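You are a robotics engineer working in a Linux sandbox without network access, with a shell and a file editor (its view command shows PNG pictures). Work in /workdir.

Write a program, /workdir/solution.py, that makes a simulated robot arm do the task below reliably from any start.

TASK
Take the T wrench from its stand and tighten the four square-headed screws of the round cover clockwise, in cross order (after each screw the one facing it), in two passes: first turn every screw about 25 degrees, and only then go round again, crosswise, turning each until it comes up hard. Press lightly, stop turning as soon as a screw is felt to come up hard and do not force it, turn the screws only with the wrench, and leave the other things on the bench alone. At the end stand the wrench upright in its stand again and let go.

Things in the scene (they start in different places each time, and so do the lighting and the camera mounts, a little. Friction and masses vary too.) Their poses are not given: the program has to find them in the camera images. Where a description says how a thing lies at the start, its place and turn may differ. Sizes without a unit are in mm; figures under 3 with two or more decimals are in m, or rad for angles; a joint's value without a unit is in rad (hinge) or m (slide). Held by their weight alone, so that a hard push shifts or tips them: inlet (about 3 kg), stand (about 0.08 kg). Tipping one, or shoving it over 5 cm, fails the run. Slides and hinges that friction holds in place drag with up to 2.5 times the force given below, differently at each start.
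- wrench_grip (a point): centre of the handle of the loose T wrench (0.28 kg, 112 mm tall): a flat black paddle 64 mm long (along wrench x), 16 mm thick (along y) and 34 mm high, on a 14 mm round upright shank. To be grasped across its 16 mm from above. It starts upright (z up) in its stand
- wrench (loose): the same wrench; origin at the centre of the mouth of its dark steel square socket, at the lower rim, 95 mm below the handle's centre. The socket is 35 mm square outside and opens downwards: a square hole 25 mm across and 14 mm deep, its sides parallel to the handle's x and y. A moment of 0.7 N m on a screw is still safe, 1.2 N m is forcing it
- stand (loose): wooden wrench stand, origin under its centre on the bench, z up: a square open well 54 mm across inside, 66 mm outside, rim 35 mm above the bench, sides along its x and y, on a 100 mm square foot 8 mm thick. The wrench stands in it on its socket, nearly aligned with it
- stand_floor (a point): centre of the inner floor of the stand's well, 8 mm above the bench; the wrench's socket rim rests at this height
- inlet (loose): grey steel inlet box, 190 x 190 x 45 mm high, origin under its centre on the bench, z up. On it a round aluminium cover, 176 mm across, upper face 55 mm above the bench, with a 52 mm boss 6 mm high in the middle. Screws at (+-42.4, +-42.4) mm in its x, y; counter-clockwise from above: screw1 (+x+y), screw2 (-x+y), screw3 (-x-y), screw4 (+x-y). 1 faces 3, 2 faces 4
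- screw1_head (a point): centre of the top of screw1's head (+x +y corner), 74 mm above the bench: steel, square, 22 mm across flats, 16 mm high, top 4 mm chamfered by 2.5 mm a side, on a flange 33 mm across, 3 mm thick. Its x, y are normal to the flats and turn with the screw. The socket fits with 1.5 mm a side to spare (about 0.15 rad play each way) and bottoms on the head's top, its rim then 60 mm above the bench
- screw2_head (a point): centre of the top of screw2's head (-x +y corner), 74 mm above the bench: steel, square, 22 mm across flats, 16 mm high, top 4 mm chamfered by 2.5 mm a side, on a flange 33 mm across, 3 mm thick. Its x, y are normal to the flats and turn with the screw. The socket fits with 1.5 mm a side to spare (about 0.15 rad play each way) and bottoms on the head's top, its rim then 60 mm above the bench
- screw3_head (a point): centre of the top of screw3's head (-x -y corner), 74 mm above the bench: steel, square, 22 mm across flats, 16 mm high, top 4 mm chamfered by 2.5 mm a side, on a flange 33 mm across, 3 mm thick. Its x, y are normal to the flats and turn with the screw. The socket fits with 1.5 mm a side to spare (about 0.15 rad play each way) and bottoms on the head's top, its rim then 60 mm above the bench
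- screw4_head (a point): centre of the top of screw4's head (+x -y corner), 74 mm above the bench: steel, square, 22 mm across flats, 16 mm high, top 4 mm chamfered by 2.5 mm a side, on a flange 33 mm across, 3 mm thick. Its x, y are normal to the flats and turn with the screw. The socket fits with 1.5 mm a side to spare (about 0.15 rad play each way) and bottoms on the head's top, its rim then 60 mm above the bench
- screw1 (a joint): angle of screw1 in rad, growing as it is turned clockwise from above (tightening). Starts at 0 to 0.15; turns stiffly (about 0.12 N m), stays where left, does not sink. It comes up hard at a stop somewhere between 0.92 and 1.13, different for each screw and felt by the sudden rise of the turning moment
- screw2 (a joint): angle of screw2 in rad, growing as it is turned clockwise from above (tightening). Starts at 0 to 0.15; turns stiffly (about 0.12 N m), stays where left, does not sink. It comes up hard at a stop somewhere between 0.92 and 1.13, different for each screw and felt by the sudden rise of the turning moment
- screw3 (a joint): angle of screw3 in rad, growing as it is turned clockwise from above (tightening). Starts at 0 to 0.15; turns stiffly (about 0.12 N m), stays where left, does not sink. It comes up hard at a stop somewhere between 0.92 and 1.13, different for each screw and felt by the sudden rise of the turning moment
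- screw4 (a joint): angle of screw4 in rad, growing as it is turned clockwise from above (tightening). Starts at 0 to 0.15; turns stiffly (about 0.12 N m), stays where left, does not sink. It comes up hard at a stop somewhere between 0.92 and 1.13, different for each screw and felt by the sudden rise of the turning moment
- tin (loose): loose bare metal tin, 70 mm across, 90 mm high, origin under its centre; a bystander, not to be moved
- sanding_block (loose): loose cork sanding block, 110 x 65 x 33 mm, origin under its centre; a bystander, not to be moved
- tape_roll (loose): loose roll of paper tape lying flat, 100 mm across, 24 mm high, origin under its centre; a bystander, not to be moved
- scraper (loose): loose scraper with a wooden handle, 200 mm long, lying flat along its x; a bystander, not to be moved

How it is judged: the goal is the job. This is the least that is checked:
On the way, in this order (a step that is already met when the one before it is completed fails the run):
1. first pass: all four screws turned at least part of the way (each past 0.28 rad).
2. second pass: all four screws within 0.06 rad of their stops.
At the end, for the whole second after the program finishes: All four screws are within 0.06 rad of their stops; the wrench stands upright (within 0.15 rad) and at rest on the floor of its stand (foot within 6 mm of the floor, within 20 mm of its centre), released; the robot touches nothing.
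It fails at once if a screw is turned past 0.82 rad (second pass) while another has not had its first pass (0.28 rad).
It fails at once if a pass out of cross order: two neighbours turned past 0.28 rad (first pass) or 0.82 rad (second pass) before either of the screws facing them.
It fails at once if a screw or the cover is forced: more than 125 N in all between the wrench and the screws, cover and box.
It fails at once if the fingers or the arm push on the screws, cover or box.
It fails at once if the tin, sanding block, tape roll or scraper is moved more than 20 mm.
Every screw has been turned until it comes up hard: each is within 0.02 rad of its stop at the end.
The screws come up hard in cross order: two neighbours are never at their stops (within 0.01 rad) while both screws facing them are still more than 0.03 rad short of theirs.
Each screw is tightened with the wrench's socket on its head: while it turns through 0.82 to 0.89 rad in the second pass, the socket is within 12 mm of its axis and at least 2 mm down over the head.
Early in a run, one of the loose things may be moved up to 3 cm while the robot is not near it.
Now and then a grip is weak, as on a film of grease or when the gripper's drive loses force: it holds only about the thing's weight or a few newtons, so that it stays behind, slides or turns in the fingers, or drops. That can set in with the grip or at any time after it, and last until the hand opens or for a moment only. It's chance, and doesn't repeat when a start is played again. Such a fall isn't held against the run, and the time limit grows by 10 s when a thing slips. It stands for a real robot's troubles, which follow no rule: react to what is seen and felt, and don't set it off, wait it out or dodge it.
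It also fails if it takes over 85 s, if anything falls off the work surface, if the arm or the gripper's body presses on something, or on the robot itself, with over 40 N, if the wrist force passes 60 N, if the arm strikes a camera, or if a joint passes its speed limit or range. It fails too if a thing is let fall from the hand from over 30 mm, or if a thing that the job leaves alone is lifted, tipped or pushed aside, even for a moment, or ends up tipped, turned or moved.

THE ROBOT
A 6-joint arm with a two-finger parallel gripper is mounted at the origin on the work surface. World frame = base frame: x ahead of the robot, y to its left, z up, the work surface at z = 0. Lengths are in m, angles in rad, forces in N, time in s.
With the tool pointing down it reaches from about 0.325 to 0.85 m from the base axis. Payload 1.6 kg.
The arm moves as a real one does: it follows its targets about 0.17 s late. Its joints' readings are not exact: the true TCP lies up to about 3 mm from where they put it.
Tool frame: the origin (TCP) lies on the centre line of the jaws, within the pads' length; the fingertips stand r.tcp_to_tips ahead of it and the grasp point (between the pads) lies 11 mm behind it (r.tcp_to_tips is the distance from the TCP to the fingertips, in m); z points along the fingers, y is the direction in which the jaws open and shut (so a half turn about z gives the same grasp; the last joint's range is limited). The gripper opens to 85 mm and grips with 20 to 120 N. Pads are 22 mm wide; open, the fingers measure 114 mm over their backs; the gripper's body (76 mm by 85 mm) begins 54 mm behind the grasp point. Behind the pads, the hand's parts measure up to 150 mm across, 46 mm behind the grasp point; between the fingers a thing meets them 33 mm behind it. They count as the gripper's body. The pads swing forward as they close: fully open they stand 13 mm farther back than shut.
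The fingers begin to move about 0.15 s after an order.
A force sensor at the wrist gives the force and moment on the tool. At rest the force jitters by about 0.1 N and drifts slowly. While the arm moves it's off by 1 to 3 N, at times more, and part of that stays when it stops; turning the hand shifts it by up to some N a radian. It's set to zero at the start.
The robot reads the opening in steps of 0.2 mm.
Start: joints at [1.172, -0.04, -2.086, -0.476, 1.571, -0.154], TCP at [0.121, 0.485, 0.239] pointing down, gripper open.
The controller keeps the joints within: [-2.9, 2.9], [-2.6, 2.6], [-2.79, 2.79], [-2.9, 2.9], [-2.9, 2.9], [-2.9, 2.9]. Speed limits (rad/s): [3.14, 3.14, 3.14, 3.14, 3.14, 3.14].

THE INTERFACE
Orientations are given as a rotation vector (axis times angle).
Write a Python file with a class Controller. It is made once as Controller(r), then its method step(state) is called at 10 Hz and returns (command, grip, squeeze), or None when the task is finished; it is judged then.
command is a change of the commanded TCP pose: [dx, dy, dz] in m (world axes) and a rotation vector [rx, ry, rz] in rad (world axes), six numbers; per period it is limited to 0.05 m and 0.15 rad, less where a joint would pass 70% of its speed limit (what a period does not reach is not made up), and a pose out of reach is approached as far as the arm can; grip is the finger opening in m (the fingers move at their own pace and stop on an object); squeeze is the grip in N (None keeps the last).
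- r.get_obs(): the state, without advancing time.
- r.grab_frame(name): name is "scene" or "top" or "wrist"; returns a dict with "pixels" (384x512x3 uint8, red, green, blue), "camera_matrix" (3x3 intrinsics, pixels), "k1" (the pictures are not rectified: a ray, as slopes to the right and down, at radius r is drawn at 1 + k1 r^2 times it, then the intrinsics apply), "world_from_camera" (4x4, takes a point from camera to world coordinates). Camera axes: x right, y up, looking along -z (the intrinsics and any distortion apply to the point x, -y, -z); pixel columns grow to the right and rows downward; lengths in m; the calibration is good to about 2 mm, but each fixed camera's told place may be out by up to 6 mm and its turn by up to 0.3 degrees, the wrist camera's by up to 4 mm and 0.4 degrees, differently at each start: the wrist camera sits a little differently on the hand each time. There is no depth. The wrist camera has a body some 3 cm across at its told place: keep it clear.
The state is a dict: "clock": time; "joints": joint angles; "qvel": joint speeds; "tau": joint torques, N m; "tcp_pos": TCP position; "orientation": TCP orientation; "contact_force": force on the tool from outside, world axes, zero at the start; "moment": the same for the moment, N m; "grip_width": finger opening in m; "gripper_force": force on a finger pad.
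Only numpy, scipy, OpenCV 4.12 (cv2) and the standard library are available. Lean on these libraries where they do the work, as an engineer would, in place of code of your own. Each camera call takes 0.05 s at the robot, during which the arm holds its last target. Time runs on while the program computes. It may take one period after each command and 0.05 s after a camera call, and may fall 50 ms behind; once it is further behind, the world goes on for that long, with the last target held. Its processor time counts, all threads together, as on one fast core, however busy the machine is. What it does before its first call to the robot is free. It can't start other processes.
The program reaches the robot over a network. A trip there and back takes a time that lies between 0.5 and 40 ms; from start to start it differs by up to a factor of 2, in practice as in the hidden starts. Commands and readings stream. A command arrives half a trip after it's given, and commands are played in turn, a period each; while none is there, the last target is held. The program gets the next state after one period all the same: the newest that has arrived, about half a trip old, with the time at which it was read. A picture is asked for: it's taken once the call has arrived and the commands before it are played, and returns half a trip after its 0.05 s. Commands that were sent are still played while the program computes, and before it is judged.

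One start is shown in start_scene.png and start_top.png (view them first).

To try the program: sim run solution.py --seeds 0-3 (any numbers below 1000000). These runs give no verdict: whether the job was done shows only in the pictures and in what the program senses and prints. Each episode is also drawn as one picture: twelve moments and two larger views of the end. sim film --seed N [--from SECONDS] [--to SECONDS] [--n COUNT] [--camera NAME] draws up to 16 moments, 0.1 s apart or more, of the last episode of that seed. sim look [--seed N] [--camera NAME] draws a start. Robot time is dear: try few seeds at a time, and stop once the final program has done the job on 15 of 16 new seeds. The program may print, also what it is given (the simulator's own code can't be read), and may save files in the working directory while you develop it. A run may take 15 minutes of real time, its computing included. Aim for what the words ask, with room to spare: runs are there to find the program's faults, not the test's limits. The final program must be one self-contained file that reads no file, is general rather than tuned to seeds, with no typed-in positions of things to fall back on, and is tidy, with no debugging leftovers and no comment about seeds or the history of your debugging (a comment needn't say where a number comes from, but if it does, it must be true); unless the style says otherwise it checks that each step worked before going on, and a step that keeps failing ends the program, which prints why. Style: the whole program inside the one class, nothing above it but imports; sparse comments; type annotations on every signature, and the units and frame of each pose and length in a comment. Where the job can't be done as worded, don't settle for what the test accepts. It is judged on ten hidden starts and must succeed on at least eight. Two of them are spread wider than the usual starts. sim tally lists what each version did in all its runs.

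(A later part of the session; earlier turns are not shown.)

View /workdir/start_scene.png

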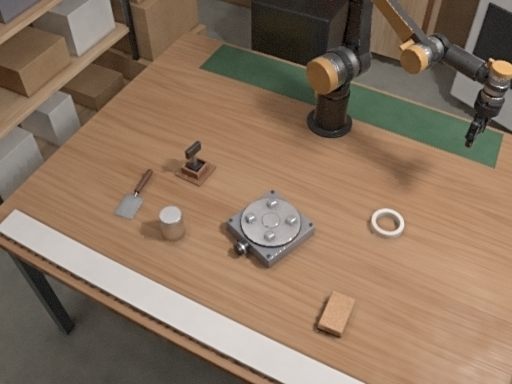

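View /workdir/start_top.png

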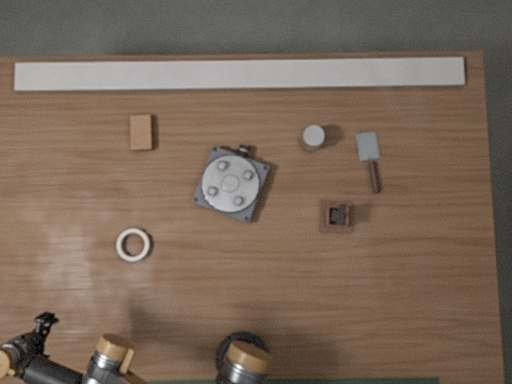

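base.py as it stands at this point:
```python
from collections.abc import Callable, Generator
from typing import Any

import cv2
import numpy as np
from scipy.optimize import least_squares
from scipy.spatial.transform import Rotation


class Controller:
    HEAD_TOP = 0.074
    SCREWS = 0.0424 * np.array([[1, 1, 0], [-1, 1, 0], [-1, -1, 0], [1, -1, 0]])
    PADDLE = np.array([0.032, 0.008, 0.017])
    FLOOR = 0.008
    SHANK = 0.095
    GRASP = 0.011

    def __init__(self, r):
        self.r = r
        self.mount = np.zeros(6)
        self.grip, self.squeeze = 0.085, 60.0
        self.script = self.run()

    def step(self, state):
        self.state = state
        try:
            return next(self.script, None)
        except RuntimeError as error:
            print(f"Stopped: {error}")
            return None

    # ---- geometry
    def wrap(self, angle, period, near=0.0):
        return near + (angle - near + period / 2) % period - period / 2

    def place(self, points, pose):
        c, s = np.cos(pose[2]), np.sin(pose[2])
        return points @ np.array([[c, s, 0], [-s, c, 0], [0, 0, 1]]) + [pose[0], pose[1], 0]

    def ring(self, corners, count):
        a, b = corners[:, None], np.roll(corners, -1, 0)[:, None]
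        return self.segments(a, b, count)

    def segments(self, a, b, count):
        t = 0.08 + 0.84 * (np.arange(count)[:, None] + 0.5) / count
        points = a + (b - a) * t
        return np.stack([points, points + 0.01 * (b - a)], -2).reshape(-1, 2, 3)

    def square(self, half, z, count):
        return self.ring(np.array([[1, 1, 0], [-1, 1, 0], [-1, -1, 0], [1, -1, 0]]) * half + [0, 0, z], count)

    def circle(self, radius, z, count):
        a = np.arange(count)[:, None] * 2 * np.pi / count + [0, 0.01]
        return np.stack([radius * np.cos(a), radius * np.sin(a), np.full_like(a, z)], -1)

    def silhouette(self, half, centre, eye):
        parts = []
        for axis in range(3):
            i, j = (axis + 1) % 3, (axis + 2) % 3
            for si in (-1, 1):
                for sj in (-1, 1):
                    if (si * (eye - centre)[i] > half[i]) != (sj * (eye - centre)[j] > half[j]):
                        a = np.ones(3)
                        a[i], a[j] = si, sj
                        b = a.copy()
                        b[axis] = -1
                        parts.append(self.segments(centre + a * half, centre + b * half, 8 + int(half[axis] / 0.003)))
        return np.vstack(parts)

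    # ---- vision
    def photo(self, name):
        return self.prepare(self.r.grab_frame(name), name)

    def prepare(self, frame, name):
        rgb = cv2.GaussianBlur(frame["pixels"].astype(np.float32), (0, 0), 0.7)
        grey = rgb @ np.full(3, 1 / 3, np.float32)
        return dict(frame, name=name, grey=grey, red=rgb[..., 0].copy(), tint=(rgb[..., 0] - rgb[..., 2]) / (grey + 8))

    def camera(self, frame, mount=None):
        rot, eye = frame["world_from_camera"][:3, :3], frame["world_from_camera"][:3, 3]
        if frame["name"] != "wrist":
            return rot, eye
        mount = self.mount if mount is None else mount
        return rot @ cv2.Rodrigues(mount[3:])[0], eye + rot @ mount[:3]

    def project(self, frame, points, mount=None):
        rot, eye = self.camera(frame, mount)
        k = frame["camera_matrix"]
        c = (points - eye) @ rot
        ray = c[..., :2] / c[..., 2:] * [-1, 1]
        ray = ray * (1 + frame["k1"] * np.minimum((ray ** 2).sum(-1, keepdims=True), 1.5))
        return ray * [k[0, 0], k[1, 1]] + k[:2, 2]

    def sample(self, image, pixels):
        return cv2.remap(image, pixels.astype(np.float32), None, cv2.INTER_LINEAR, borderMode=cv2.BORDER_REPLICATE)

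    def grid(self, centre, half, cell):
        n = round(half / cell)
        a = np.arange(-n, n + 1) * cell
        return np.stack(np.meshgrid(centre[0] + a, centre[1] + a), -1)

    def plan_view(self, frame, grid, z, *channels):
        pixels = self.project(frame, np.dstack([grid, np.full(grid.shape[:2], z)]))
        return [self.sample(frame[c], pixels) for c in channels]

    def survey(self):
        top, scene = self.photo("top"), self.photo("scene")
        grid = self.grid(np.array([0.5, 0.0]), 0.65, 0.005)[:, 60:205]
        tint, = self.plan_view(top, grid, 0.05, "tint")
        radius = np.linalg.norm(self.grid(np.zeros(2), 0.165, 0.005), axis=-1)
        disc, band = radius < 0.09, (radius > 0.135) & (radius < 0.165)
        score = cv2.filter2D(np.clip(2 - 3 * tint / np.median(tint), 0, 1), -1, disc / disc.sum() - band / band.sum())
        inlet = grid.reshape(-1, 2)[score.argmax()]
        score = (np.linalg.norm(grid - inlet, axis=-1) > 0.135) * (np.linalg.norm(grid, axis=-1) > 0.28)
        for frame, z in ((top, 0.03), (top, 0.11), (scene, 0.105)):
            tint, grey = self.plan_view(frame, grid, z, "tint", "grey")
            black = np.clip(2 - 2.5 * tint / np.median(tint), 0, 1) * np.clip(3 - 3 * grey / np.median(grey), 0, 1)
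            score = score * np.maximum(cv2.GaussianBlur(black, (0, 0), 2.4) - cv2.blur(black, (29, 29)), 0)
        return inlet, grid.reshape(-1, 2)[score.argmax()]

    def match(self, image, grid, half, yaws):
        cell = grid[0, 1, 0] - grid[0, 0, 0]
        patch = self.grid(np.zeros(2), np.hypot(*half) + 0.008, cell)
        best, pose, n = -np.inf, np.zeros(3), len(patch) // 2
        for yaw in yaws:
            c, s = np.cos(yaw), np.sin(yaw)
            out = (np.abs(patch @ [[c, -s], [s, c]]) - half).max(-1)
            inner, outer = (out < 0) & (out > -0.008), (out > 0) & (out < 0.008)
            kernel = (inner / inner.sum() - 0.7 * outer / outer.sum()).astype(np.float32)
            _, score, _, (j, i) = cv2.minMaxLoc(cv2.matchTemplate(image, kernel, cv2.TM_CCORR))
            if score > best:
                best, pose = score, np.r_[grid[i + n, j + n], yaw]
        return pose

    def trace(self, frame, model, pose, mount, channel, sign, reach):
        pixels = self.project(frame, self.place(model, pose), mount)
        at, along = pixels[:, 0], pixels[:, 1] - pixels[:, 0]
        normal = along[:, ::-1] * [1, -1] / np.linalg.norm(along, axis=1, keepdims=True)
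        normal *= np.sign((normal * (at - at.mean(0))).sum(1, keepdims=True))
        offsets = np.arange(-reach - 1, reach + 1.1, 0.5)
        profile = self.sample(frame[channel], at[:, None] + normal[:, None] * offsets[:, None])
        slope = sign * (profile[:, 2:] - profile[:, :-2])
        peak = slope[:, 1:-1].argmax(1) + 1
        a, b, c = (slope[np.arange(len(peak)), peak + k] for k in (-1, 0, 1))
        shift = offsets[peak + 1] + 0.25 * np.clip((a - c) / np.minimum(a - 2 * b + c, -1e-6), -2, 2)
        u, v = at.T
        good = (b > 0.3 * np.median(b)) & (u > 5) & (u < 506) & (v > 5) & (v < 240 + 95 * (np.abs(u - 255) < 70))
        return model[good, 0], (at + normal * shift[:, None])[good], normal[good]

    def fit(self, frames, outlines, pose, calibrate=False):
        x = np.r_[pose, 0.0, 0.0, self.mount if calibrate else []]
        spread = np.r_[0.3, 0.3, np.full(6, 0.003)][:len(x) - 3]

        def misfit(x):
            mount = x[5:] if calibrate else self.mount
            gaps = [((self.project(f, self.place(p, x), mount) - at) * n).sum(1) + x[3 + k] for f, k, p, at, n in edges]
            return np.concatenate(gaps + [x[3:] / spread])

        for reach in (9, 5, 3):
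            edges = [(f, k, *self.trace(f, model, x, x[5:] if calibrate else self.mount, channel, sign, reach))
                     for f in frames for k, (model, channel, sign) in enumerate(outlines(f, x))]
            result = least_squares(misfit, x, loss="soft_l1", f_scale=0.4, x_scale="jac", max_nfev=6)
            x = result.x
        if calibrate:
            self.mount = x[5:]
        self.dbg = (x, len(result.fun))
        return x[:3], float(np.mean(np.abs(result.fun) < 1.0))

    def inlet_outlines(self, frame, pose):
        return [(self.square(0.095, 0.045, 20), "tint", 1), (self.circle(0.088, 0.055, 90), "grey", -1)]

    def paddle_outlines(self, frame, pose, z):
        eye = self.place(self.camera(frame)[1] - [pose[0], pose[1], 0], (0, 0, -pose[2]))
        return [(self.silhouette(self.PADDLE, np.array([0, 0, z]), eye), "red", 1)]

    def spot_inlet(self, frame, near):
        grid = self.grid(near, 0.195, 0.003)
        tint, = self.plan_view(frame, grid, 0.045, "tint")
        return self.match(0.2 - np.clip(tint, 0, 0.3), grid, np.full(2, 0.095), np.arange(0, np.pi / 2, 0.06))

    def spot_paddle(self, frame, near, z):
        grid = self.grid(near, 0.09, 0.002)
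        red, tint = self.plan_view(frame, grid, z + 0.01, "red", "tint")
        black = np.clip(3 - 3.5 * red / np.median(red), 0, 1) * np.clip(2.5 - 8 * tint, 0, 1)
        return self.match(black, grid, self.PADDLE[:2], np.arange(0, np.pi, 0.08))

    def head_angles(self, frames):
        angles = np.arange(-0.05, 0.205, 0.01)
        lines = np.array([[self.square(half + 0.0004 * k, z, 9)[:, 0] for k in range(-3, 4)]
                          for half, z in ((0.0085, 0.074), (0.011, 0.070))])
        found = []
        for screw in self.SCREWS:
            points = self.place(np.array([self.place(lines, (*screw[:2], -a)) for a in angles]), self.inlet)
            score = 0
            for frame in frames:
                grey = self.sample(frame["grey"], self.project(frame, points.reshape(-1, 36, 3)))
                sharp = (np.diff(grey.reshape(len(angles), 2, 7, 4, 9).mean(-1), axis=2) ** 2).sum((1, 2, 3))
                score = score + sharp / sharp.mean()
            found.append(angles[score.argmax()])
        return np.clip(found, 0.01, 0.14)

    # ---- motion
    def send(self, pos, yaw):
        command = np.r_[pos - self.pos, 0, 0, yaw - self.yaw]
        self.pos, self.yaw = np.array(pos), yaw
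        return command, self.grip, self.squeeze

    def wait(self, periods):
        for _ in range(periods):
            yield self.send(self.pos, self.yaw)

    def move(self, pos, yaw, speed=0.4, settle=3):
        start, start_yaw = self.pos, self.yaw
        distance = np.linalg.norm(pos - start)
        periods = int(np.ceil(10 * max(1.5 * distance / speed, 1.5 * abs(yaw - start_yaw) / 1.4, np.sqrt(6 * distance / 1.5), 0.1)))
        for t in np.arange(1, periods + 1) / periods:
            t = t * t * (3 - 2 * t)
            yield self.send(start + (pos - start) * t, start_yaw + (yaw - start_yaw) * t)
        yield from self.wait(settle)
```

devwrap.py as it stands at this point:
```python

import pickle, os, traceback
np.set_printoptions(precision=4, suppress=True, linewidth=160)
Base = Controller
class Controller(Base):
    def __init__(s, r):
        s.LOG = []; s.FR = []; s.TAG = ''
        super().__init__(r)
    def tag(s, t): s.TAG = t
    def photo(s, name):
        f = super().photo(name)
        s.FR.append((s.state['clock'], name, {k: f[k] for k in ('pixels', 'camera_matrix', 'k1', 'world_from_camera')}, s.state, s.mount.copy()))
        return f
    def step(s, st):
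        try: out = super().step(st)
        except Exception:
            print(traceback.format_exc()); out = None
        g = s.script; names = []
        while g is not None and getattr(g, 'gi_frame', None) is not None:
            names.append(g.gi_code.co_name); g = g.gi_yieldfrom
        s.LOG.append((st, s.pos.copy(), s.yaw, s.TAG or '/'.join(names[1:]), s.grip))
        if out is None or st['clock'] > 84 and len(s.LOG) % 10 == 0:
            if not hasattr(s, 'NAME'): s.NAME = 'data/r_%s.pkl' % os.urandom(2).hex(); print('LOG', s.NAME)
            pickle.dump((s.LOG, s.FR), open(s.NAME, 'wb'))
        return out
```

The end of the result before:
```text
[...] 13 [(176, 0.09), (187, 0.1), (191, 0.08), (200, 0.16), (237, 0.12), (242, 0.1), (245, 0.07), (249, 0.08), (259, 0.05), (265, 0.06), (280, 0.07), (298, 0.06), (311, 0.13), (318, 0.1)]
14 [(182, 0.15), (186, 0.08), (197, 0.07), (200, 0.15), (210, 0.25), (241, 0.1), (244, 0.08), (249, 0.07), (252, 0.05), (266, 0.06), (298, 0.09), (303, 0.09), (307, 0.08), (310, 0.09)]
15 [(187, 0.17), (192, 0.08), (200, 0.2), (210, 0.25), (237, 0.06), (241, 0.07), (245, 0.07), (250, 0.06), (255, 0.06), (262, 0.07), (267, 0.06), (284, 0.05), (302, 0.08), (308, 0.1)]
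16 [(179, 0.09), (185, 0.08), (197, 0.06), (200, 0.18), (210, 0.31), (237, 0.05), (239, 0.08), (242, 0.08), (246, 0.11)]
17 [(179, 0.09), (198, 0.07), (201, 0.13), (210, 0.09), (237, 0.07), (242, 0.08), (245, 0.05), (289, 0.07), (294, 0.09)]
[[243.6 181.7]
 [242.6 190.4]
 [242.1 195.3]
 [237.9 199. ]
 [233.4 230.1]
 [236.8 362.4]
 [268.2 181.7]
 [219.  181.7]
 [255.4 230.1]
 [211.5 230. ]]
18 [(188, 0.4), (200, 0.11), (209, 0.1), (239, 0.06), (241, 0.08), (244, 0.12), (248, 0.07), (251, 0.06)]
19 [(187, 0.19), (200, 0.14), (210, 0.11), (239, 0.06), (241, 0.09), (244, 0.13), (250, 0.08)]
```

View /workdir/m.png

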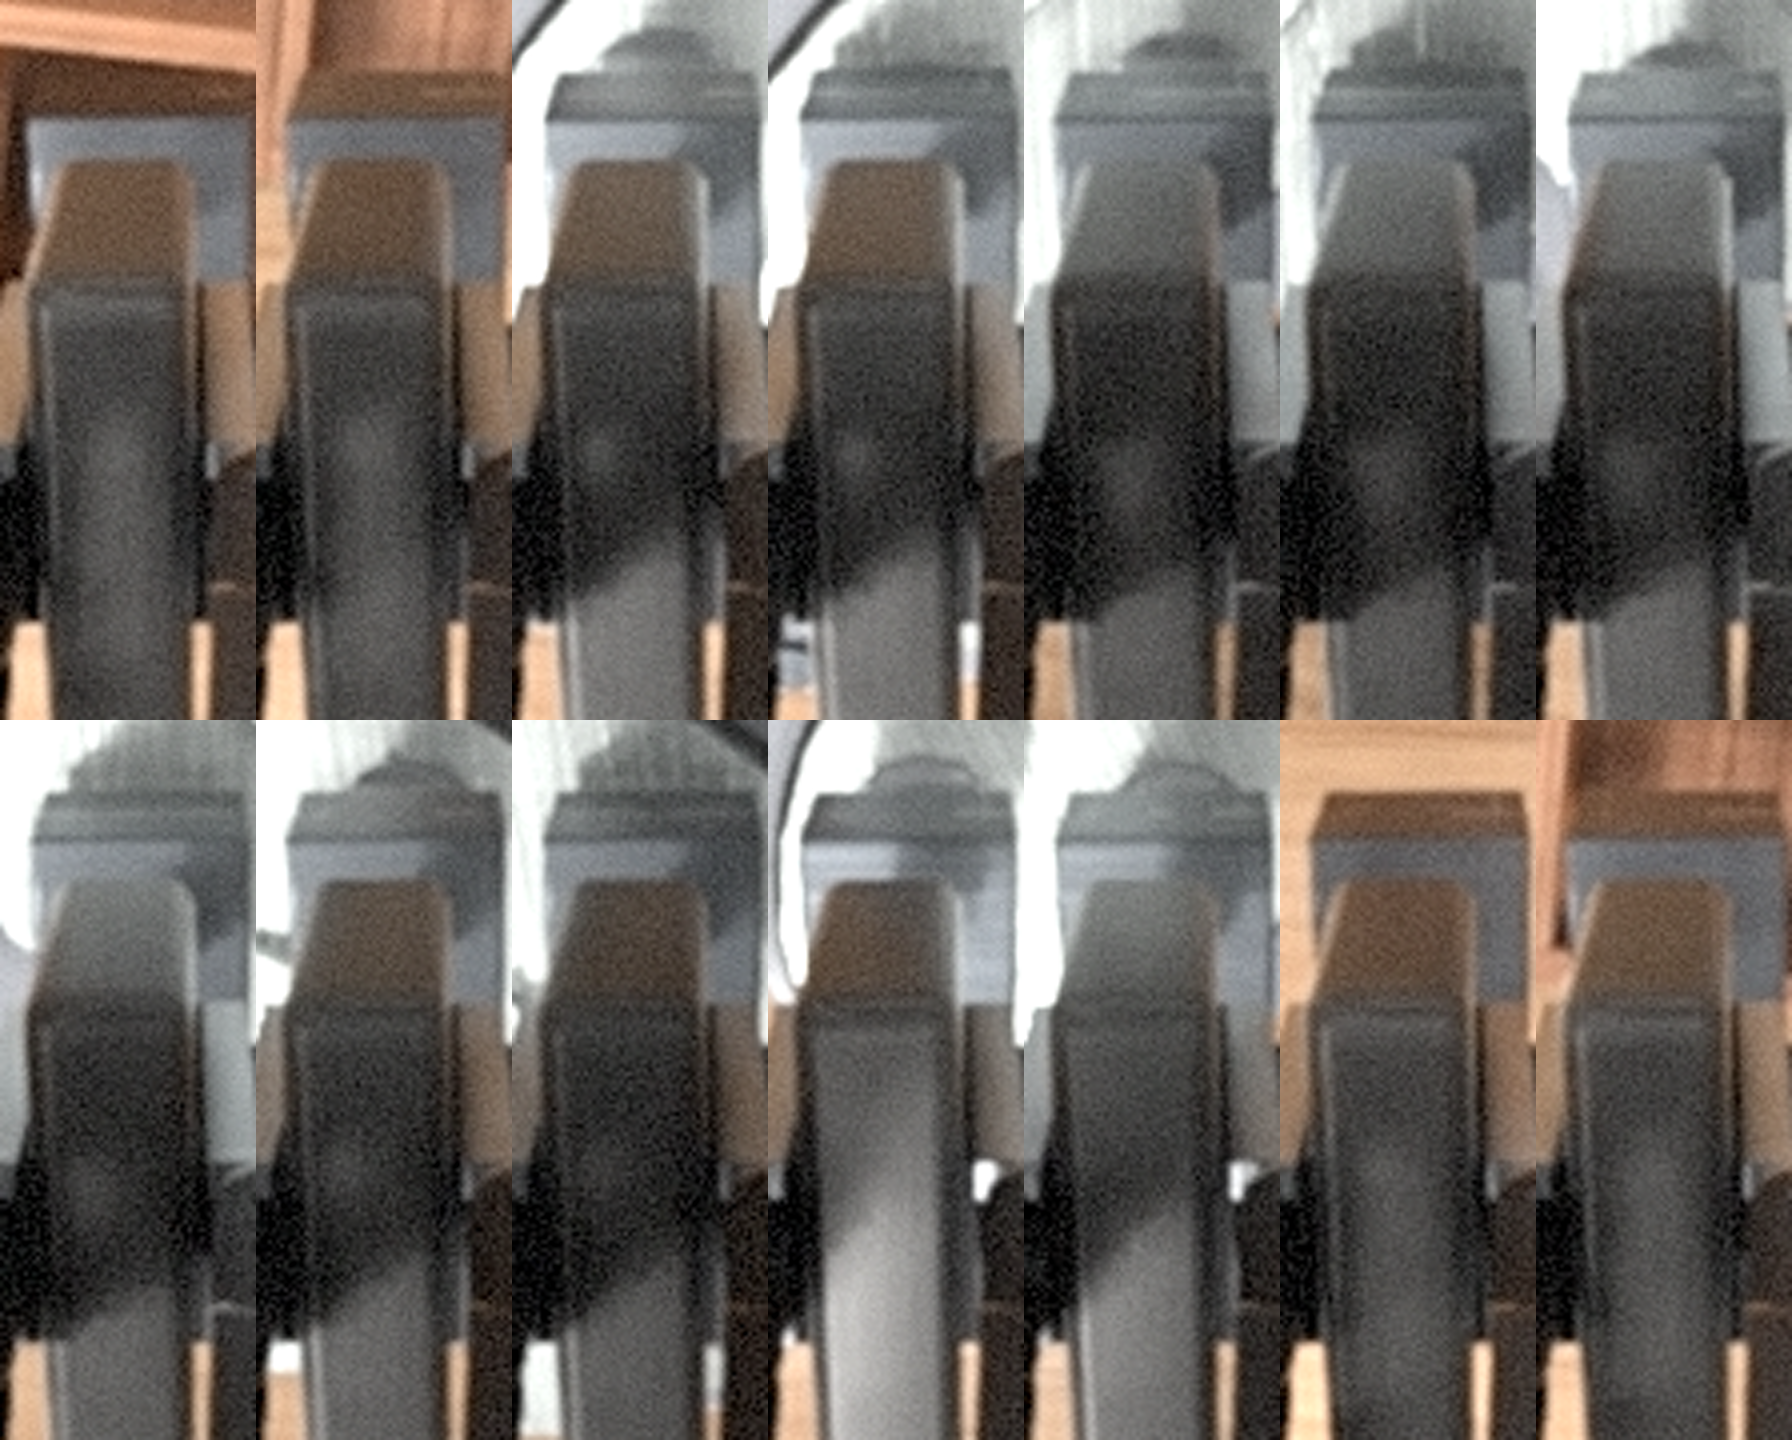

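```bash
cd /workdir; cat > t4.py <<'E'
import pickle,numpy as np,cv2
from base import *
np.set_printoptions(precision=2,suppress=True,linewidth=150)
c=Controller.__new__(Controller)
L,F=pickle.load(open('data/r_8f73.pkl','rb'))
p0=np.array([0.5262,0.0083,0.3598])
for i in [2,3]+list(range(8,18)):
    t,n,f,st,_=F[i]; c.mount=F[-1][4]; f=c.prepare(f,n)
    p,q=c.fit([f],c.inlet_outlines,p0); print(i,(p-p0)*1e3,round(q,2),c.dbg[0][3:],c.dbg[1],st['tcp_pos']*1e3,st['joints'])
for i in [4,5,20]:
    t,n,f,st,_=F[i]; f=c.prepare(f,n)
    g=c.grid([.58,-.382],.06,.0002)
    im,=c.plan_view(f,g,.12,'pixels'); 
    for k in range(0,601,50): im[k,::4]=255; im[::4,k]=255
    cv2.imwrite(f'm{i}.png',im[...,::-1])
cv2.imwrite('m.png',np.hstack([cv2.imread(f'm{i}.png') for i in (4,5,20)]))
E
python3 t4.py
```

View /workdir/m.png

```text
2 [0.01 0.03 0.18] 0.99 [ 0.11 -0.41] 149 [519.69  15.69 170.6 ] [-0.12  0.14 -2.14 -0.71  1.57 -1.22]
3 [-0.01  0.03 -0.16] 0.94 [-0.09 -0.44] 159 [520.15  15.57 170.5 ] [-0.12  0.14 -2.14 -0.71  1.57  0.18]
8 [-0.1   0.34  4.43] 0.8 [-0.18 -0.7 ] 109 [551.12  63.45 163.41] [-0.02  0.23 -2.05 -0.71  1.57 -0.29]
9 [-0.33  0.09  7.3 ] 0.88 [-0.15 -0.7 ] 95 [551.01  63.9  142.55] [-0.02  0.28 -2.07 -0.78  1.57 -0.29]
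10 [-1.28 -0.53 13.34] 0.92 [-0.13 -0.29] 139 [501.76 -45.09 163.84] [-0.24  0.11 -2.2  -0.74  1.57 -0.58]
11 [-1.53 -0.58  9.19] 0.91 [-0.2  -0.22] 121 [501.11 -45.13 142.4 ] [-0.24  0.16 -2.22 -0.81  1.57 -0.58]
12 [-3.55 -0.1  -8.84] 0.93 [-0.37 -0.61] 146 [471.86  34.13 163.62] [-0.09  0.03 -2.29 -0.75  1.57 -0.41]
13 [ -3.56  -0.21 -10.3 ] 0.94 [-0.63 -0.59] 127 [470.8   33.94 142.24] [-0.09  0.08 -2.31 -0.82  1.57 -0.41]
14 [ -3.48   0.66 -10.76] 0.85 [ 0.34 -0.28] 110 [580.57 -15.21 162.99] [-0.16  0.3  -1.96 -0.69  1.57 -0.38]
15 [-2.98  0.46 -5.75] 0.91 [ 0.1  -0.75] 95 [580.72 -15.51 142.62] [-0.16  0.34 -1.98 -0.75  1.57 -0.38]
16 [ -2.95   0.81 -14.34] 0.68 [ 0.04 -1.12] 111 [551.27  63.74 166.84] [-0.02  0.23 -2.04 -0.7   1.57  0.14]
17 [ -2.46   1.34 -23.58] 0.92 [ 0.21 -0.38] 125 [502.42 -44.31 167.45] [-0.24  0.1  -2.19 -0.72  1.57 -0.15]
```

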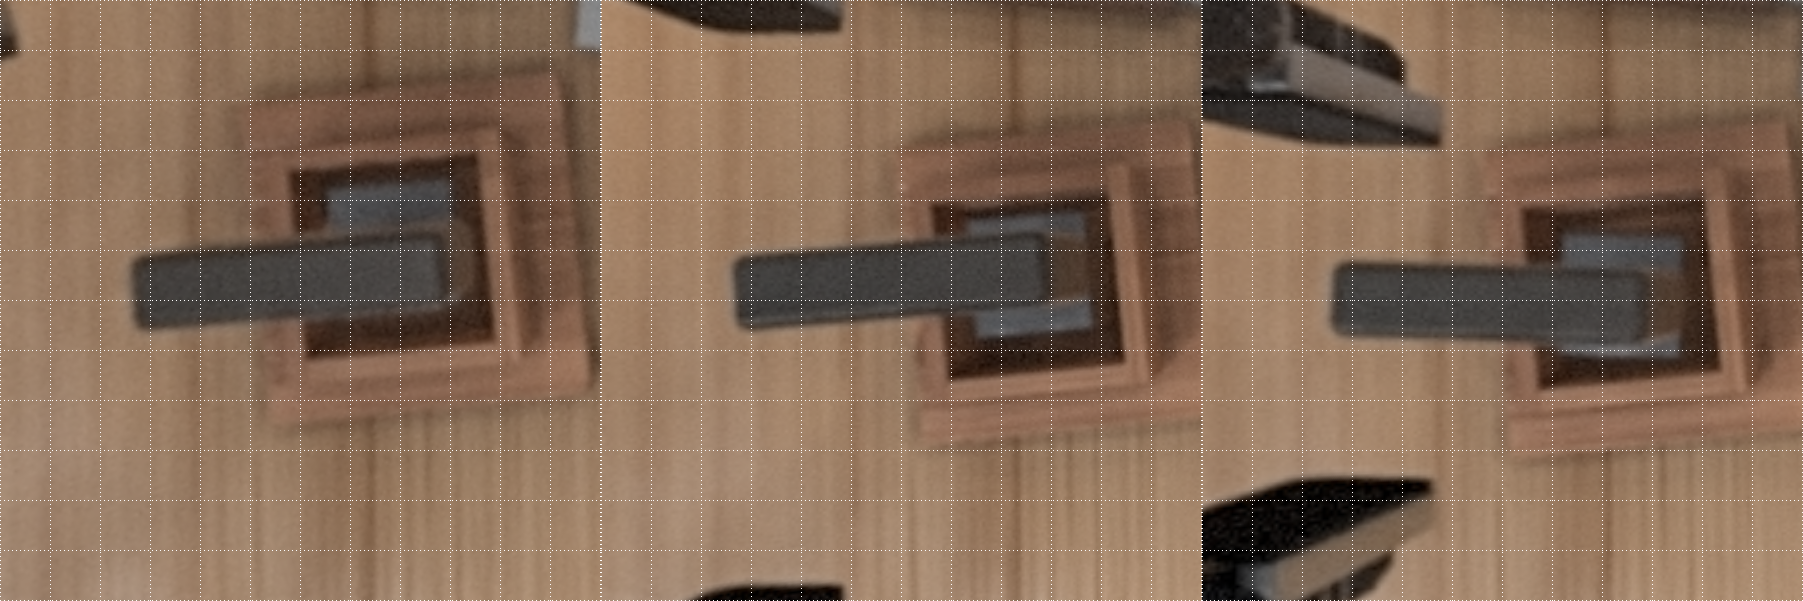

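```bash
cd /workdir; cat > solution.py <<'E'
from collections.abc import Callable, Generator
from typing import Any

import cv2
import numpy as np
from scipy.optimize import least_squares
from scipy.spatial.transform import Rotation


class Controller:
    """Tightens the four cover screws crosswise, in two passes, with the T wrench.

    Lengths are in m, angles in rad, forces in N, moments in N m. Positions are in the world frame unless
    a comment says otherwise. A planar pose is (x, y, yaw) in the world frame. The hand frame has its
    origin at the TCP, x towards the wrist camera and z up along the fingers.
    """

    Array = np.ndarray
    Frame = dict[str, Any]
    Command = tuple[np.ndarray, float, float]
    Steps = Generator[Command, None, Any]

    CORNERS = np.array([[1, 1, 0], [-1, 1, 0], [-1, -1, 0], [1, -1, 0]])
    SCREWS = 0.0424 * CORNERS  # m, inlet frame
    CROSS_ORDER = (0, 2, 1, 3)
    HEAD_TOP, SEAT, FLOOR = 0.074, 0.060, 0.008  # m, world z: screw heads, seated socket rim, stand floor
    HOVER, CARRY = 0.085, 0.110  # m, world z of the socket rim: between screws, across the bench
    PADDLE = np.array([0.032, 0.008, 0.017])  # m, half sizes in the wrench frame
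    SHANK = 0.095  # m, socket rim to paddle centre
    GRASP = 0.011  # m, hand z of the grasp point
    LEVER = 0.26  # m, force sensor to socket
    PLAY = 0.17  # rad the hand turns before a centred screw follows
    FIRST_TURN = np.radians(25)
    SQUEEZE = 60.0

    class Setback(Exception):
        """A step did not work and may be tried again."""

    def __init__(self, r: Any) -> None:
        self.r = r
        self.state: dict[str, Any] = {}
        self.pos, self.yaw = np.zeros(3), 0.0  # commanded TCP
        self.grip = 0.085  # m, commanded opening
        self.mount = np.zeros(6)  # wrist camera correction in its own frame: shift m, rotation vector rad
        self.eye_in_hand = np.eye(4)  # told wrist camera pose, hand frame
        self.inlet, self.stand = np.zeros(3), np.zeros(3)  # planar poses
        self.angles = np.zeros(4)  # rad, screws, clockwise from the inlet's axes
        self.hold = np.zeros(3)  # paddle centre from the grasp point (hand x, z in m) and pitch in rad
        self.holding = False
        self.script = self.run()

    def step(self, state: dict[str, Any]) -> Command | None:
        self.state = state
        try:
            return next(self.script, None)
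        except self.Setback as error:
            print(f"Stopped: {error}")
            return None

    # Geometry

    def wrap(self, angle: float, period: float, near: float) -> float:
        return near + (angle - near + period / 2) % period - period / 2

    def heading(self, yaw: float) -> Array:
        return np.array([np.cos(yaw), np.sin(yaw)])

    def place(self, points: Array, pose: Array) -> Array:
        """Takes points (m) from the frame of a thing at a planar pose to the world."""
        c, s = self.heading(pose[2])
        return points @ np.array([[c, s, 0], [-s, c, 0], [0, 0, 1]]) + [pose[0], pose[1], 0]

    def outline(self, corners: Array, count: int) -> Array:
        """Samples a polygon (m, any frame): pairs of a point and a point just further along its side."""
        start, side = corners[:, None], (np.roll(corners, -1, 0) - corners)[:, None]
        points = start + side * (0.08 + 0.84 * (np.arange(count)[:, None] + 0.5) / count)
        return np.stack([points, points + 0.01 * side], -2).reshape(-1, 2, 3)

    def grid(self, centre: Array, half: float, cell: float) -> Array:
        """Square of x, y points (m); x grows along the rows."""
        offsets = np.arange(-round(half / cell), round(half / cell) + 1) * cell
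        return np.stack(np.meshgrid(centre[0] + offsets, centre[1] + offsets), -1)

    # Cameras

    def photo(self, name: str) -> Frame:
        return self.develop(self.r.grab_frame(name), name)

    def develop(self, frame: Frame, name: str) -> Frame:
        rgb = cv2.GaussianBlur(frame["pixels"].astype(np.float32), (0, 0), 0.7)
        grey = rgb @ np.full(3, 1 / 3, np.float32)
        tint = (rgb[..., 0] - rgb[..., 2]) / (grey + 8)
        return dict(frame, name=name, rgb=rgb, grey=grey, tint=tint, holding=self.holding)

    def project(self, frame: Frame, points: Array, mount: Array | None = None) -> Array:
        """World points (m) to pixel columns and rows."""
        turn, eye = frame["world_from_camera"][:3, :3], frame["world_from_camera"][:3, 3]
        if frame["name"] == "wrist":
            mount = self.mount if mount is None else mount
            turn, eye = turn @ cv2.Rodrigues(mount[3:])[0], eye + turn @ mount[:3]
        local = (points - eye) @ turn
        ray = local[..., :2] / local[..., 2:] * [-1, 1]
        ray = ray * (1 + frame["k1"] * np.minimum(ray[..., :1] ** 2 + ray[..., 1:] ** 2, 1.5))
        return ray * np.diag(frame["camera_matrix"])[:2] + frame["camera_matrix"][:2, 2]

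    def sample(self, image: Array, pixels: Array) -> Array:
        return cv2.remap(image, pixels.astype(np.float32), None, cv2.INTER_LINEAR, borderMode=cv2.BORDER_REPLICATE)

    def plan_view(self, frame: Frame, grid: Array, z: float, *channels: str) -> list[Array]:
        """Resamples image channels onto a world grid at height z (m)."""
        pixels = self.project(frame, np.dstack([grid, np.full(grid.shape[:2], z)]))
        return [self.sample(frame[channel], pixels) for channel in channels]

    def unhidden(self, frame: Frame, pixels: Array) -> Array:
        """Which pixels of a wrist picture are clear of its border, the fingers and the held wrench."""
        u, v = np.abs(pixels[..., 0] - 247), pixels[..., 1]
        lowest = np.where(u < 45, 170, np.minimum(225 + 0.3 * u, 300)) if frame["holding"] else np.where(u < 65, 335, 240)
        return (u < 240) & (v > 5) & (v < lowest)

    # Finding things

    def survey(self) -> tuple[Array, Array]:
        """Rough x, y (m) of the inlet and of the standing wrench, from the fixed cameras."""
        top, scene = self.photo("top"), self.photo("scene")
        grid = np.stack(np.meshgrid(np.arange(0.15, 0.87, 0.005), np.arange(-0.7, 0.7, 0.005)), -1)
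        tint, = self.plan_view(top, grid, 0.05, "tint")
        radius = np.linalg.norm(self.grid(np.zeros(2), 0.165, 0.005), axis=-1)
        disc, band = radius < 0.09, (radius > 0.135) & (radius < 0.165)
        score = cv2.filter2D(np.clip(2 - 3 * tint / np.median(tint), 0, 1), -1, disc / disc.sum() - band / band.sum())
        inlet = grid.reshape(-1, 2)[score.argmax()]
        score = (np.linalg.norm(grid - inlet, axis=-1) > 0.135) * (np.linalg.norm(grid, axis=-1) > 0.28)
        for frame, z in ((top, 0.03), (top, 0.11), (scene, 0.105)):
            tint, grey = self.plan_view(frame, grid, z, "tint", "grey")
            black = np.clip(2 - 2.5 * tint / np.median(tint), 0, 1) * np.clip(3 - 3 * grey / np.median(grey), 0, 1)
            score = score * np.maximum(cv2.GaussianBlur(black, (0, 0), 2.4) - cv2.blur(black, (29, 29)), 0)
        return inlet, grid.reshape(-1, 2)[score.argmax()]

    def match(self, image: Array, grid: Array, half: Array, yaws: Array) -> tuple[Array, float]:
        """Planar pose and contrast of the best bright rectangle of the given half sizes (m) in a plan view."""
        patch = self.grid(np.zeros(2), np.hypot(*half) + 0.008, grid[0, 1, 0] - grid[0, 0, 0])
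        best, pose, margin = -np.inf, np.zeros(3), len(patch) // 2
        for yaw in yaws:
            c, s = self.heading(yaw)
            out = (np.abs(patch @ [[c, -s], [s, c]]) - half).max(-1)
            inner, outer = (out < 0) & (out > -0.008), (out > 0) & (out < 0.008)
            kernel = (inner / inner.sum() - 0.7 * outer / outer.sum()).astype(np.float32)
            _, score, _, (column, row) = cv2.minMaxLoc(cv2.matchTemplate(image, kernel, cv2.TM_CCORR))
            if score > best:
                best, pose = score, np.r_[grid[row + margin, column + margin], yaw]
        return pose, best

    def trace(self, frame: Frame, edge: tuple[Array, str, int], pose: Array, mount: Array,
              reach: int) -> tuple[Array, Array, Array]:
        """Searches across a convex outline for steps: model points (m), the pixels found, outward normals."""
        model, channel, sign = edge
        pixels = self.project(frame, self.place(model, pose), mount)
        at, along = pixels[:, 0], pixels[:, 1] - pixels[:, 0]
        normal = along[:, ::-1] * [1, -1] / np.linalg.norm(along, axis=1, keepdims=True)
        normal *= np.sign((normal * (at - at.mean(0))).sum(1, keepdims=True))
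        offsets = np.arange(-reach - 1, reach + 1.1, 0.5)
        profile = self.sample(frame[channel], at[:, None] + normal[:, None] * offsets[:, None])
        slope = sign * (profile[:, 2:] - profile[:, :-2])
        peak = slope[:, 1:-1].argmax(1) + 1
        a, b, c = (slope[np.arange(len(peak)), peak + k] for k in (-1, 0, 1))
        shift = offsets[peak + 1] + 0.25 * np.clip((a - c) / np.minimum(a - 2 * b + c, -1e-6), -2, 2)
        good = (b > 0.3 * np.median(b)) & self.unhidden(frame, at)
        return model[good, 0], (at + normal * shift[:, None])[good], normal[good]

    def fit(self, frames: list[Frame], edges: list[tuple[Array, str, int]], pose: Array,
            reaches: tuple[int, ...], calibrate: bool = False) -> tuple[Array, float]:
        """Fits a planar pose, and if asked the camera mount, to edges; also gives the share that fit."""
        first = 3 + len(edges)
        x = np.r_[pose, np.zeros(len(edges)), self.mount if calibrate else []]
        spread = np.r_[np.full(len(edges), 0.3), np.full(len(x) - first, 0.003)]

        def mount(x: np.ndarray) -> np.ndarray:
            return x[first:] if calibrate else self.mount

        def misfit(x: np.ndarray) -> np.ndarray:
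            gaps = [((self.project(frame, self.place(points, x), mount(x)) - at) * normal).sum(1) + x[3 + k]
                    for frame, k, points, at, normal in found]
            return np.concatenate(gaps + [x[3:] / spread])

        for reach in reaches:
            found = [(frame, k, *self.trace(frame, edge, x, mount(x), reach))
                     for frame in frames for k, edge in enumerate(edges)]
            result = least_squares(misfit, x, loss="soft_l1", f_scale=0.4, x_scale="jac", max_nfev=6)
            x = result.x
        self.mount = mount(x)
        return x[:3], float(np.mean(np.abs(result.fun) < 1.0)) * (len(result.fun) > 30)

    def fit_inlet(self, frames: list[Frame], pose: Array, calibrate: bool = False) -> tuple[Array, float]:
        around = np.arange(96) * 2 * np.pi / 96
        cover = np.c_[0.088 * self.heading(around).T, np.full(96, 0.055)]
        edges = [(self.outline(0.095 * self.CORNERS + [0, 0, 0.045], 24), "tint", 1), (self.outline(cover, 1), "grey", -1)]
        return self.fit(frames, edges, pose, (10, 5, 3) if calibrate else (5, 3), calibrate)

    def spot_inlet(self, frame: Frame, near: Array) -> Array:
        grid = self.grid(near, 0.195, 0.003)
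        tint, = self.plan_view(frame, grid, 0.045, "tint")
        return self.match(0.2 - np.clip(tint, 0, 0.3), grid, np.full(2, 0.095), np.arange(0, np.pi / 2, 0.05))[0]

    def track_inlet(self, frame: Frame) -> None:
        pose, share = self.fit_inlet([frame], self.inlet)
        if share < 0.7:
            pose = self.spot_inlet(frame, self.inlet)
            for _ in range(2):
                pose, share = self.fit_inlet([frame], pose)
        self.note("inlet", (pose - self.inlet) * 1e3, share)
        if share < 0.6:
            raise self.Setback("the inlet is not where it was seen")
        self.inlet = np.r_[pose[:2], self.wrap(pose[2], np.pi / 2, self.inlet[2])]

    def head_angle(self, frames: list[Frame], screw: int, angles: Array) -> float:
        """The candidate angle at which the chamfer's edges on a screw's head are sharpest."""
        lines = np.array([[self.outline((half + 0.0004 * k) * self.CORNERS + [0, 0, z], 9)[:, 0] for k in range(-3, 4)]
                          for half, z in ((0.0085, self.HEAD_TOP), (0.011, self.HEAD_TOP - 0.004))])
        points = self.place(np.array([self.place(lines, np.r_[self.SCREWS[screw, :2], -a]) for a in angles]), self.inlet)
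        score = np.zeros(len(angles))
        for frame in frames:
            grey = self.sample(frame["grey"], self.project(frame, points.reshape(-1, 36, 3)))
            sharpness = (np.diff(grey.reshape(len(angles), 2, 7, 4, 9).mean(-1), axis=2) ** 2).sum((1, 2, 3))
            score += sharpness / sharpness.mean()
        return float(angles[score.argmax()])

    def find_paddle(self, frame: Frame, near: Array, base: float) -> tuple[Array, float]:
        """Planar pose of the wrench standing at height base (m) near x, y, and how well it shows."""
        top = base + self.SHANK + self.PADDLE[2]
        grid = self.grid(near, 0.09, 0.002)
        level = np.median(self.plan_view(frame, grid, top, "grey")[0])
        frame["black"] = (np.clip(1.4 - 7 * np.abs(frame["tint"] - 0.03), 0, 1)
                          * np.clip(3.5 - 3.5 * frame["grey"] / level, 0, 1))
        pose, contrast = self.match(self.plan_view(frame, grid, top, "black")[0], grid, self.PADDLE[:2],
                                    np.arange(0, np.pi, 0.08))
        face = self.outline(self.CORNERS * self.PADDLE + [0, 0, top - 0.001], 16)
        pose, share = self.fit([frame], [(face, "black", -1)], pose, (5, 3))
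        self.note("paddle", pose, contrast, share)
        return pose, contrast

    def find_stand(self, frame: Frame) -> tuple[Array, float]:
        """Planar pose of the empty stand, within 4 cm of where it was, and the strength of its edges."""
        best, pose, reach = -np.inf, self.stand, 42
        local = self.grid(np.zeros(2), 0.095, 0.001)
        frame["log"] = np.log(frame["rgb"][..., 1] + 10)
        views = self.plan_view(frame, local + self.stand[:2], 0.035, "log") + self.plan_view(frame, local + self.stand[:2], self.FLOOR, "log")
        for yaw in self.stand[2] + np.arange(-0.4, 0.41, 0.04):
            warp = cv2.getRotationMatrix2D((95, 95), np.degrees(yaw), 1)
            rim, foot = (cv2.warpAffine(v, warp, v.shape, borderMode=cv2.BORDER_REPLICATE) for v in views)
            score = np.zeros((2 * reach + 1,) * 2)
            for view, half in ((rim, 27), (rim, 33), (foot, 50)):
                for flip in (np.asarray, np.transpose):
                    slope = cv2.blur(np.gradient(flip(view), axis=0), (2 * half - 5, 1))
                    for side in (-half, half):
                        edge = slope[95 + side - reach:96 + side + reach, 95 - reach:96 + reach]
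                        score += flip(np.sqrt(np.maximum(edge * np.sign(side), 0) if half == 27 else np.abs(edge)))
            _, peak, _, cell = cv2.minMaxLoc(score)
            if peak > best:
                shift = self.place(np.r_[cell, reach] - reach, np.r_[0, 0, yaw])[:2] * 0.001
                best, pose = peak, np.r_[self.stand[:2] + shift, yaw]
        self.note("stand", pose, (pose - self.stand) * 1e3, best)
        return pose, best

    def hung(self, hold: Array, points: Array) -> Array:
        """Hand-frame positions (m) of wrench points given as x, z from the paddle's centre."""
        x, z, pitch = (hold[..., k, None] for k in range(3))
        forward = x + points[:, 0] * np.cos(pitch) - points[:, 1] * np.sin(pitch)
        up = self.GRASP + z + points[:, 0] * np.sin(pitch) + points[:, 1] * np.cos(pitch)
        return np.stack([forward, np.zeros_like(up), up], -1)

    def see_hold(self, frame: Frame) -> Array:
        """How the wrench sits in the fingers, from the rows of its cross edges in a wrist picture."""
        return self.hold

    def note(self, *a: Any) -> None:
        pass

    # Moving

    def send(self, pos: Array, yaw: float) -> Steps:
        command = np.r_[pos - self.pos, 0, 0, yaw - self.yaw]
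        self.pos, self.yaw = np.array(pos), yaw
        yield command, self.grip, self.SQUEEZE
        if self.holding and self.state["grip_width"] < 0.011:
            self.holding = False
            raise self.Setback("the wrench left the fingers")

    def wait(self, periods: int) -> Steps:
        for _ in range(periods):
            yield from self.send(self.pos, self.yaw)

    def move(self, pos: Array, yaw: float, speed: float = 0.42, settle: int = 3) -> Steps:
        """Straight, eased move of the TCP; speed is the peak in m/s, settle in periods."""
        start, start_yaw = self.pos, self.yaw
        distance = np.linalg.norm(pos - start)
        periods = int(np.ceil(10 * max(1.5 * distance / speed, 1.1 * abs(yaw - start_yaw), 2 * np.sqrt(distance), 0.1)))
        for t in np.arange(1, periods + 1) / periods:
            t = t * t * (3 - 2 * t)
            yield from self.send(start + (pos - start) * t, start_yaw + (yaw - start_yaw) * t)
        yield from self.wait(settle)

    def tcp_for(self, xy: Array, rim: float, yaw: float) -> Array:
        """TCP position (m) that puts the held socket's mouth at x, y and height rim."""
        return np.r_[xy, rim] - self.place(self.hung(self.hold, np.array([[0, -self.SHANK]]))[0], np.r_[0, 0, yaw])

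    def socket(self, tcp: Array) -> Array:
        return tcp - self.tcp_for(np.zeros(2), 0, self.yaw)

    def tare(self) -> None:
        self.zero = np.r_[self.state["contact_force"], self.state["moment"]]

    def load(self) -> Array:
        """Load on the socket: force x, y, z and moment about z. The moments show side forces most finely."""
        w = np.r_[self.state["contact_force"], self.state["moment"]] - self.zero
        return np.array([-w[4] / self.LEVER, w[3] / self.LEVER, w[2], w[5]])

    def give(self) -> Array:
        """A step (m) that eases side loads and any push from below."""
        load = self.load()
        side = load[:2] * max(0.0, 1 - 0.4 / (np.linalg.norm(load[:2]) + 1e-6))
        return np.clip(np.r_[8e-5 * side, 4e-5 * max(0.0, load[2] - 3)], -5e-4, 5e-4)

    def lower(self, xy: Array, slow_from: float, rim: float) -> Generator[Command, None, float]:
        """Lowers the socket at x, y until it touches or reaches height rim; gives the height reached (m)."""
        yield from self.move(self.tcp_for(xy, slow_from, self.yaw), self.yaw, 0.12, 0)
        while self.load()[2] < 4.5:
            left = self.socket(self.pos)[2] - rim
            if left < 1e-5 and self.socket(self.state["tcp_pos"])[2] < rim + 0.0015:
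                return rim
            yield from self.send(self.pos + np.r_[self.give()[:2], -np.clip(left, 0, 0.0015)], self.yaw)
        touch = self.state["tcp_pos"]
        yield from self.send(np.r_[self.pos[:2], touch[2] + 0.0005], self.yaw)
        return self.socket(touch)[2]

    # The job

    def calibrate(self, near: Array) -> Steps:
        """Two looks at the inlet with the hand turned fix both its pose and the camera's mount."""
        frames, bearing = [], np.arctan2(near[1], near[0])
        for yaw in (bearing + 1.0, bearing - 0.3):
            yield from self.move(np.r_[near, 0.17], yaw, settle=4)
            frames.append(self.photo("wrist"))
        pose, share = self.fit_inlet(frames, self.spot_inlet(frames[1], near), calibrate=True)
        if share < 0.8:
            self.mount = np.zeros(6)
            raise self.Setback("the inlet cannot be made out")
        self.inlet = np.r_[pose[:2], self.wrap(pose[2], np.pi / 2, bearing + 0.5)]
        self.angles = np.clip([self.head_angle(frames, k, np.arange(-0.05, 0.2, 0.01)) for k in range(4)], 0.01, 0.14)
        self.note("calibrated", self.inlet, share, self.mount * 1e3, self.angles)

    def clasp(self, pose: Array, base: float) -> Steps:
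        """Grips the wrench standing at a planar pose on height base (m)."""
        self.holding, self.grip = False, 0.045
        yield from self.move(np.r_[pose[:2], base + self.SHANK - self.GRASP], pose[2], 0.15)
        self.grip = 0.0
        yield from self.wait(6)
        if abs(self.state["grip_width"] - 2 * self.PADDLE[1]) > 0.003:
            raise self.Setback("the fingers did not close on the paddle")
        self.pos = self.state["tcp_pos"].copy()
        self.hold = np.array([0, base + self.SHANK - self.GRASP - self.pos[2], 0])
        self.holding = True

    def fetch(self, near: Array, base: float) -> Steps:
        bearing = np.arctan2(near[1], near[0])
        pose = np.r_[near, self.yaw]
        for height in (0.18, 0.145):
            yield from self.move(np.r_[pose[:2], base + height], pose[2], settle=4)
            pose, contrast = self.find_paddle(self.photo("wrist"), pose[:2], base)
            if contrast < 0.3:
                raise self.Setback("the wrench cannot be made out")
            pose[2] = self.wrap(pose[2], np.pi, bearing if height > 0.16 else self.yaw)
        yield from self.clasp(pose, base)
        self.photo("wrist")
        self.stand = pose
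        yield from self.move(self.tcp_for(pose[:2], self.CARRY, self.yaw), self.yaw, 0.25, 1)
        self.hold = self.see_hold(self.photo("wrist"))

    def screw_xy(self, screw: int) -> Array:
        return self.place(self.SCREWS[screw], self.inlet)[:2]

    def seat(self, screw: int) -> Steps:
        yaw = self.inlet[2] - self.angles[screw]
        height = self.socket(self.pos)[2]
        yield from self.move(self.tcp_for(self.screw_xy(screw), height, yaw), yaw, settle=0)
        yield from self.move(self.tcp_for(self.screw_xy(screw), self.HOVER, yaw), yaw, settle=3)
        frame = self.photo("wrist")
        self.hold = self.see_hold(frame)
        self.track_inlet(frame)
        yield from self.send(self.pos, self.inlet[2] - self.angles[screw])
        self.tare()
        rim = yield from self.lower(self.screw_xy(screw), self.HEAD_TOP + 0.003, self.SEAT + 0.0015)
        self.note("seat", screw, rim, (self.socket(self.pos)[:2] - self.screw_xy(screw)) * 1e3)
        if rim > self.SEAT + 0.005:
            raise self.Setback("the socket does not go over the screw")

    def turn(self, screw: int, goal: float | None) -> Steps:
        """Turns the seated screw to the angle goal, or without one until it comes up hard."""
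        drags, fast_to = [], 0.86 if goal is None else goal
        while True:
            ordered = self.inlet[2] - self.yaw - self.PLAY
            x = Rotation.from_rotvec(self.state["orientation"]).apply([1, 0, 0])
            felt = self.wrap(self.inlet[2] - np.arctan2(x[1], x[0]) - self.PLAY, 2 * np.pi, 0)
            moment = self.load()[3]
            if felt > self.angles[screw] + 0.06 and felt < 0.87:
                drags.append(moment)
            limit = np.median(drags) + 0.12 if len(drags) > 2 else 0.5
            if moment > limit or felt > 1.25 or (goal is not None and felt > goal - 0.03):
                break
            rate = np.clip(fast_to - ordered, 0.013 if goal is None else 0, 0.06)
            yield from self.send(self.pos + self.give(), self.yaw - rate)
        self.note("turned", screw, felt, moment, np.median(drags), (self.socket(self.pos)[:2] - self.screw_xy(screw)) * 1e3)
        self.angles[screw] = felt - 0.02 if goal is None else goal
        yield from self.move(self.pos, self.inlet[2] - self.angles[screw] - 0.02, settle=1)

    def withdraw(self) -> Steps:
        yield from self.move(np.r_[self.pos[:2], self.tcp_for(np.zeros(2), self.HOVER, 0)[2]], self.yaw, 0.12, 1)
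        self.hold = self.see_hold(self.photo("wrist"))

    def put_back(self) -> Steps:
        yield from self.move(np.r_[self.pos[:2], self.tcp_for(np.zeros(2), self.CARRY, 0)[2]], self.yaw, settle=0)
        yaw = self.stand[2]
        yield from self.move(self.tcp_for(self.stand[:2] - 0.06 * self.heading(yaw), self.CARRY, yaw), yaw)
        frame = self.photo("wrist")
        self.hold = self.see_hold(frame)
        self.stand, strength = self.find_stand(frame)
        self.tare()
        yield from self.move(self.tcp_for(self.stand[:2], 0.045, self.stand[2]), self.stand[2], settle=2)
        rim = yield from self.lower(self.stand[:2], self.FLOOR + 0.006, self.FLOOR - 0.001)
        self.note("put", rim)
        self.holding, self.grip = False, 0.05
        yield from self.wait(5)
        yield from self.move(self.pos + [0, 0, 0.07], self.yaw)
        self.find_paddle(self.photo("wrist"), self.stand[:2], self.FLOOR)

    def run(self) -> Steps:
        self.pos = self.state["tcp_pos"].copy()
        x = Rotation.from_rotvec(self.state["orientation"]).apply([1, 0, 0])
        self.yaw = np.arctan2(x[1], x[0])
        self.photo("wrist")
        inlet, wrench = self.survey()
        yield from self.calibrate(inlet)
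        yield from self.fetch(wrench, self.FLOOR)
        for goals in (self.angles + self.FIRST_TURN, [None] * 4):
            for screw in self.CROSS_ORDER:
                yield from self.seat(screw)
                yield from self.turn(screw, goals[screw])
                yield from self.withdraw()
        yield from self.put_back()
E
python3 - <<'E'
s=open('devwrap.py').read()
s=s.replace("    def tag(s, t)","    def note(s, *a): print('%.1f' % s.state['clock'], *[round(float(x), 4) if isinstance(x, (float, np.floating)) else x for x in a])\n    def tag(s, t)").replace("s.state, s.mount.copy()))","s.state, s.mount.copy(), s.holding))")
open('devwrap.py','w').write(s)
E
cat > t5.py <<'E'
import pickle,numpy as np,cv2,time
from solution import *
np.set_printoptions(precision=4,suppress=True,linewidth=150)
c=Controller(None); c.note=print
L,F=pickle.load(open('data/r_8f73.pkl','rb')); c.mount=F[-1][4]
for i in [4,5,20]:
    t0=time.time(); c.find_paddle(c.develop(F[i][2],'wrist'),np.array([.58,-.38]),.008); print(time.time()-t0)
o,l=pickle.load(open('data/p1_0.pkl','rb'))
for t,f,s in o[5:]: c.find_paddle(c.develop(f,'wrist'),np.array([.58,-.38]),.008)
for st in ([.578,-.386,-.09],[.6,-.37,.1],[.56,-.40,-.2]):
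  for i in (18,7):
    c.stand=np.array(st);t0=time.time(); c.find_stand(c.develop(F[i][2],'wrist')); print(time.time()-t0)
E
python3 t5.py
```

```text
paddle [ 0.577  -0.3856 -0.0538] 0.683526873588562 0.9767441860465116
0.025205373764038086
paddle [ 0.5771 -0.3856 -0.0465] 0.719939112663269 0.75
0.017009973526000977
paddle [ 0.5769 -0.3808  0.0548] 0.7131537199020386 0.8518518518518519
0.018392324447631836
paddle [ 0.5772 -0.3856 -0.0884] 0.6462162733078003 0.9642857142857143
paddle [ 0.5772 -0.3856 -0.079 ] 0.6112561821937561 0.975609756097561
paddle [ 0.5775 -0.3858 -0.0684] 0.6500085592269897 0.9210526315789473
paddle [ 0.5774 -0.3859 -0.0876] 0.7171357274055481 0.9622641509433962
stand [ 0.5773 -0.3829 -0.09  ] [-0.7263  3.0777 -0.    ] 3.224635948191416
0.033806562423706055
stand [ 0.5774 -0.3819 -0.09  ] [-0.6364  4.0737 -0.    ] 2.370295092170946
0.03446030616760254
stand [ 0.5776 -0.3828 -0.1   ] [ -22.3926  -12.8286 -200.    ] 3.1921817208505936
0.03492426872253418
stand [ 0.5766 -0.3827 -0.1   ] [ -23.3876  -12.7287 -200.    ] 2.4070203222000357
0.05058026313781738
stand [ 0.5772 -0.3829 -0.12  ] [17.1667 17.0677 80.    ] 3.163258993199169
0.0500483512878418
stand [ 0.5773 -0.3819 -0.12  ] [17.2864 18.0605 80.    ] 2.3626041007837335
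0.030901193618774414
```

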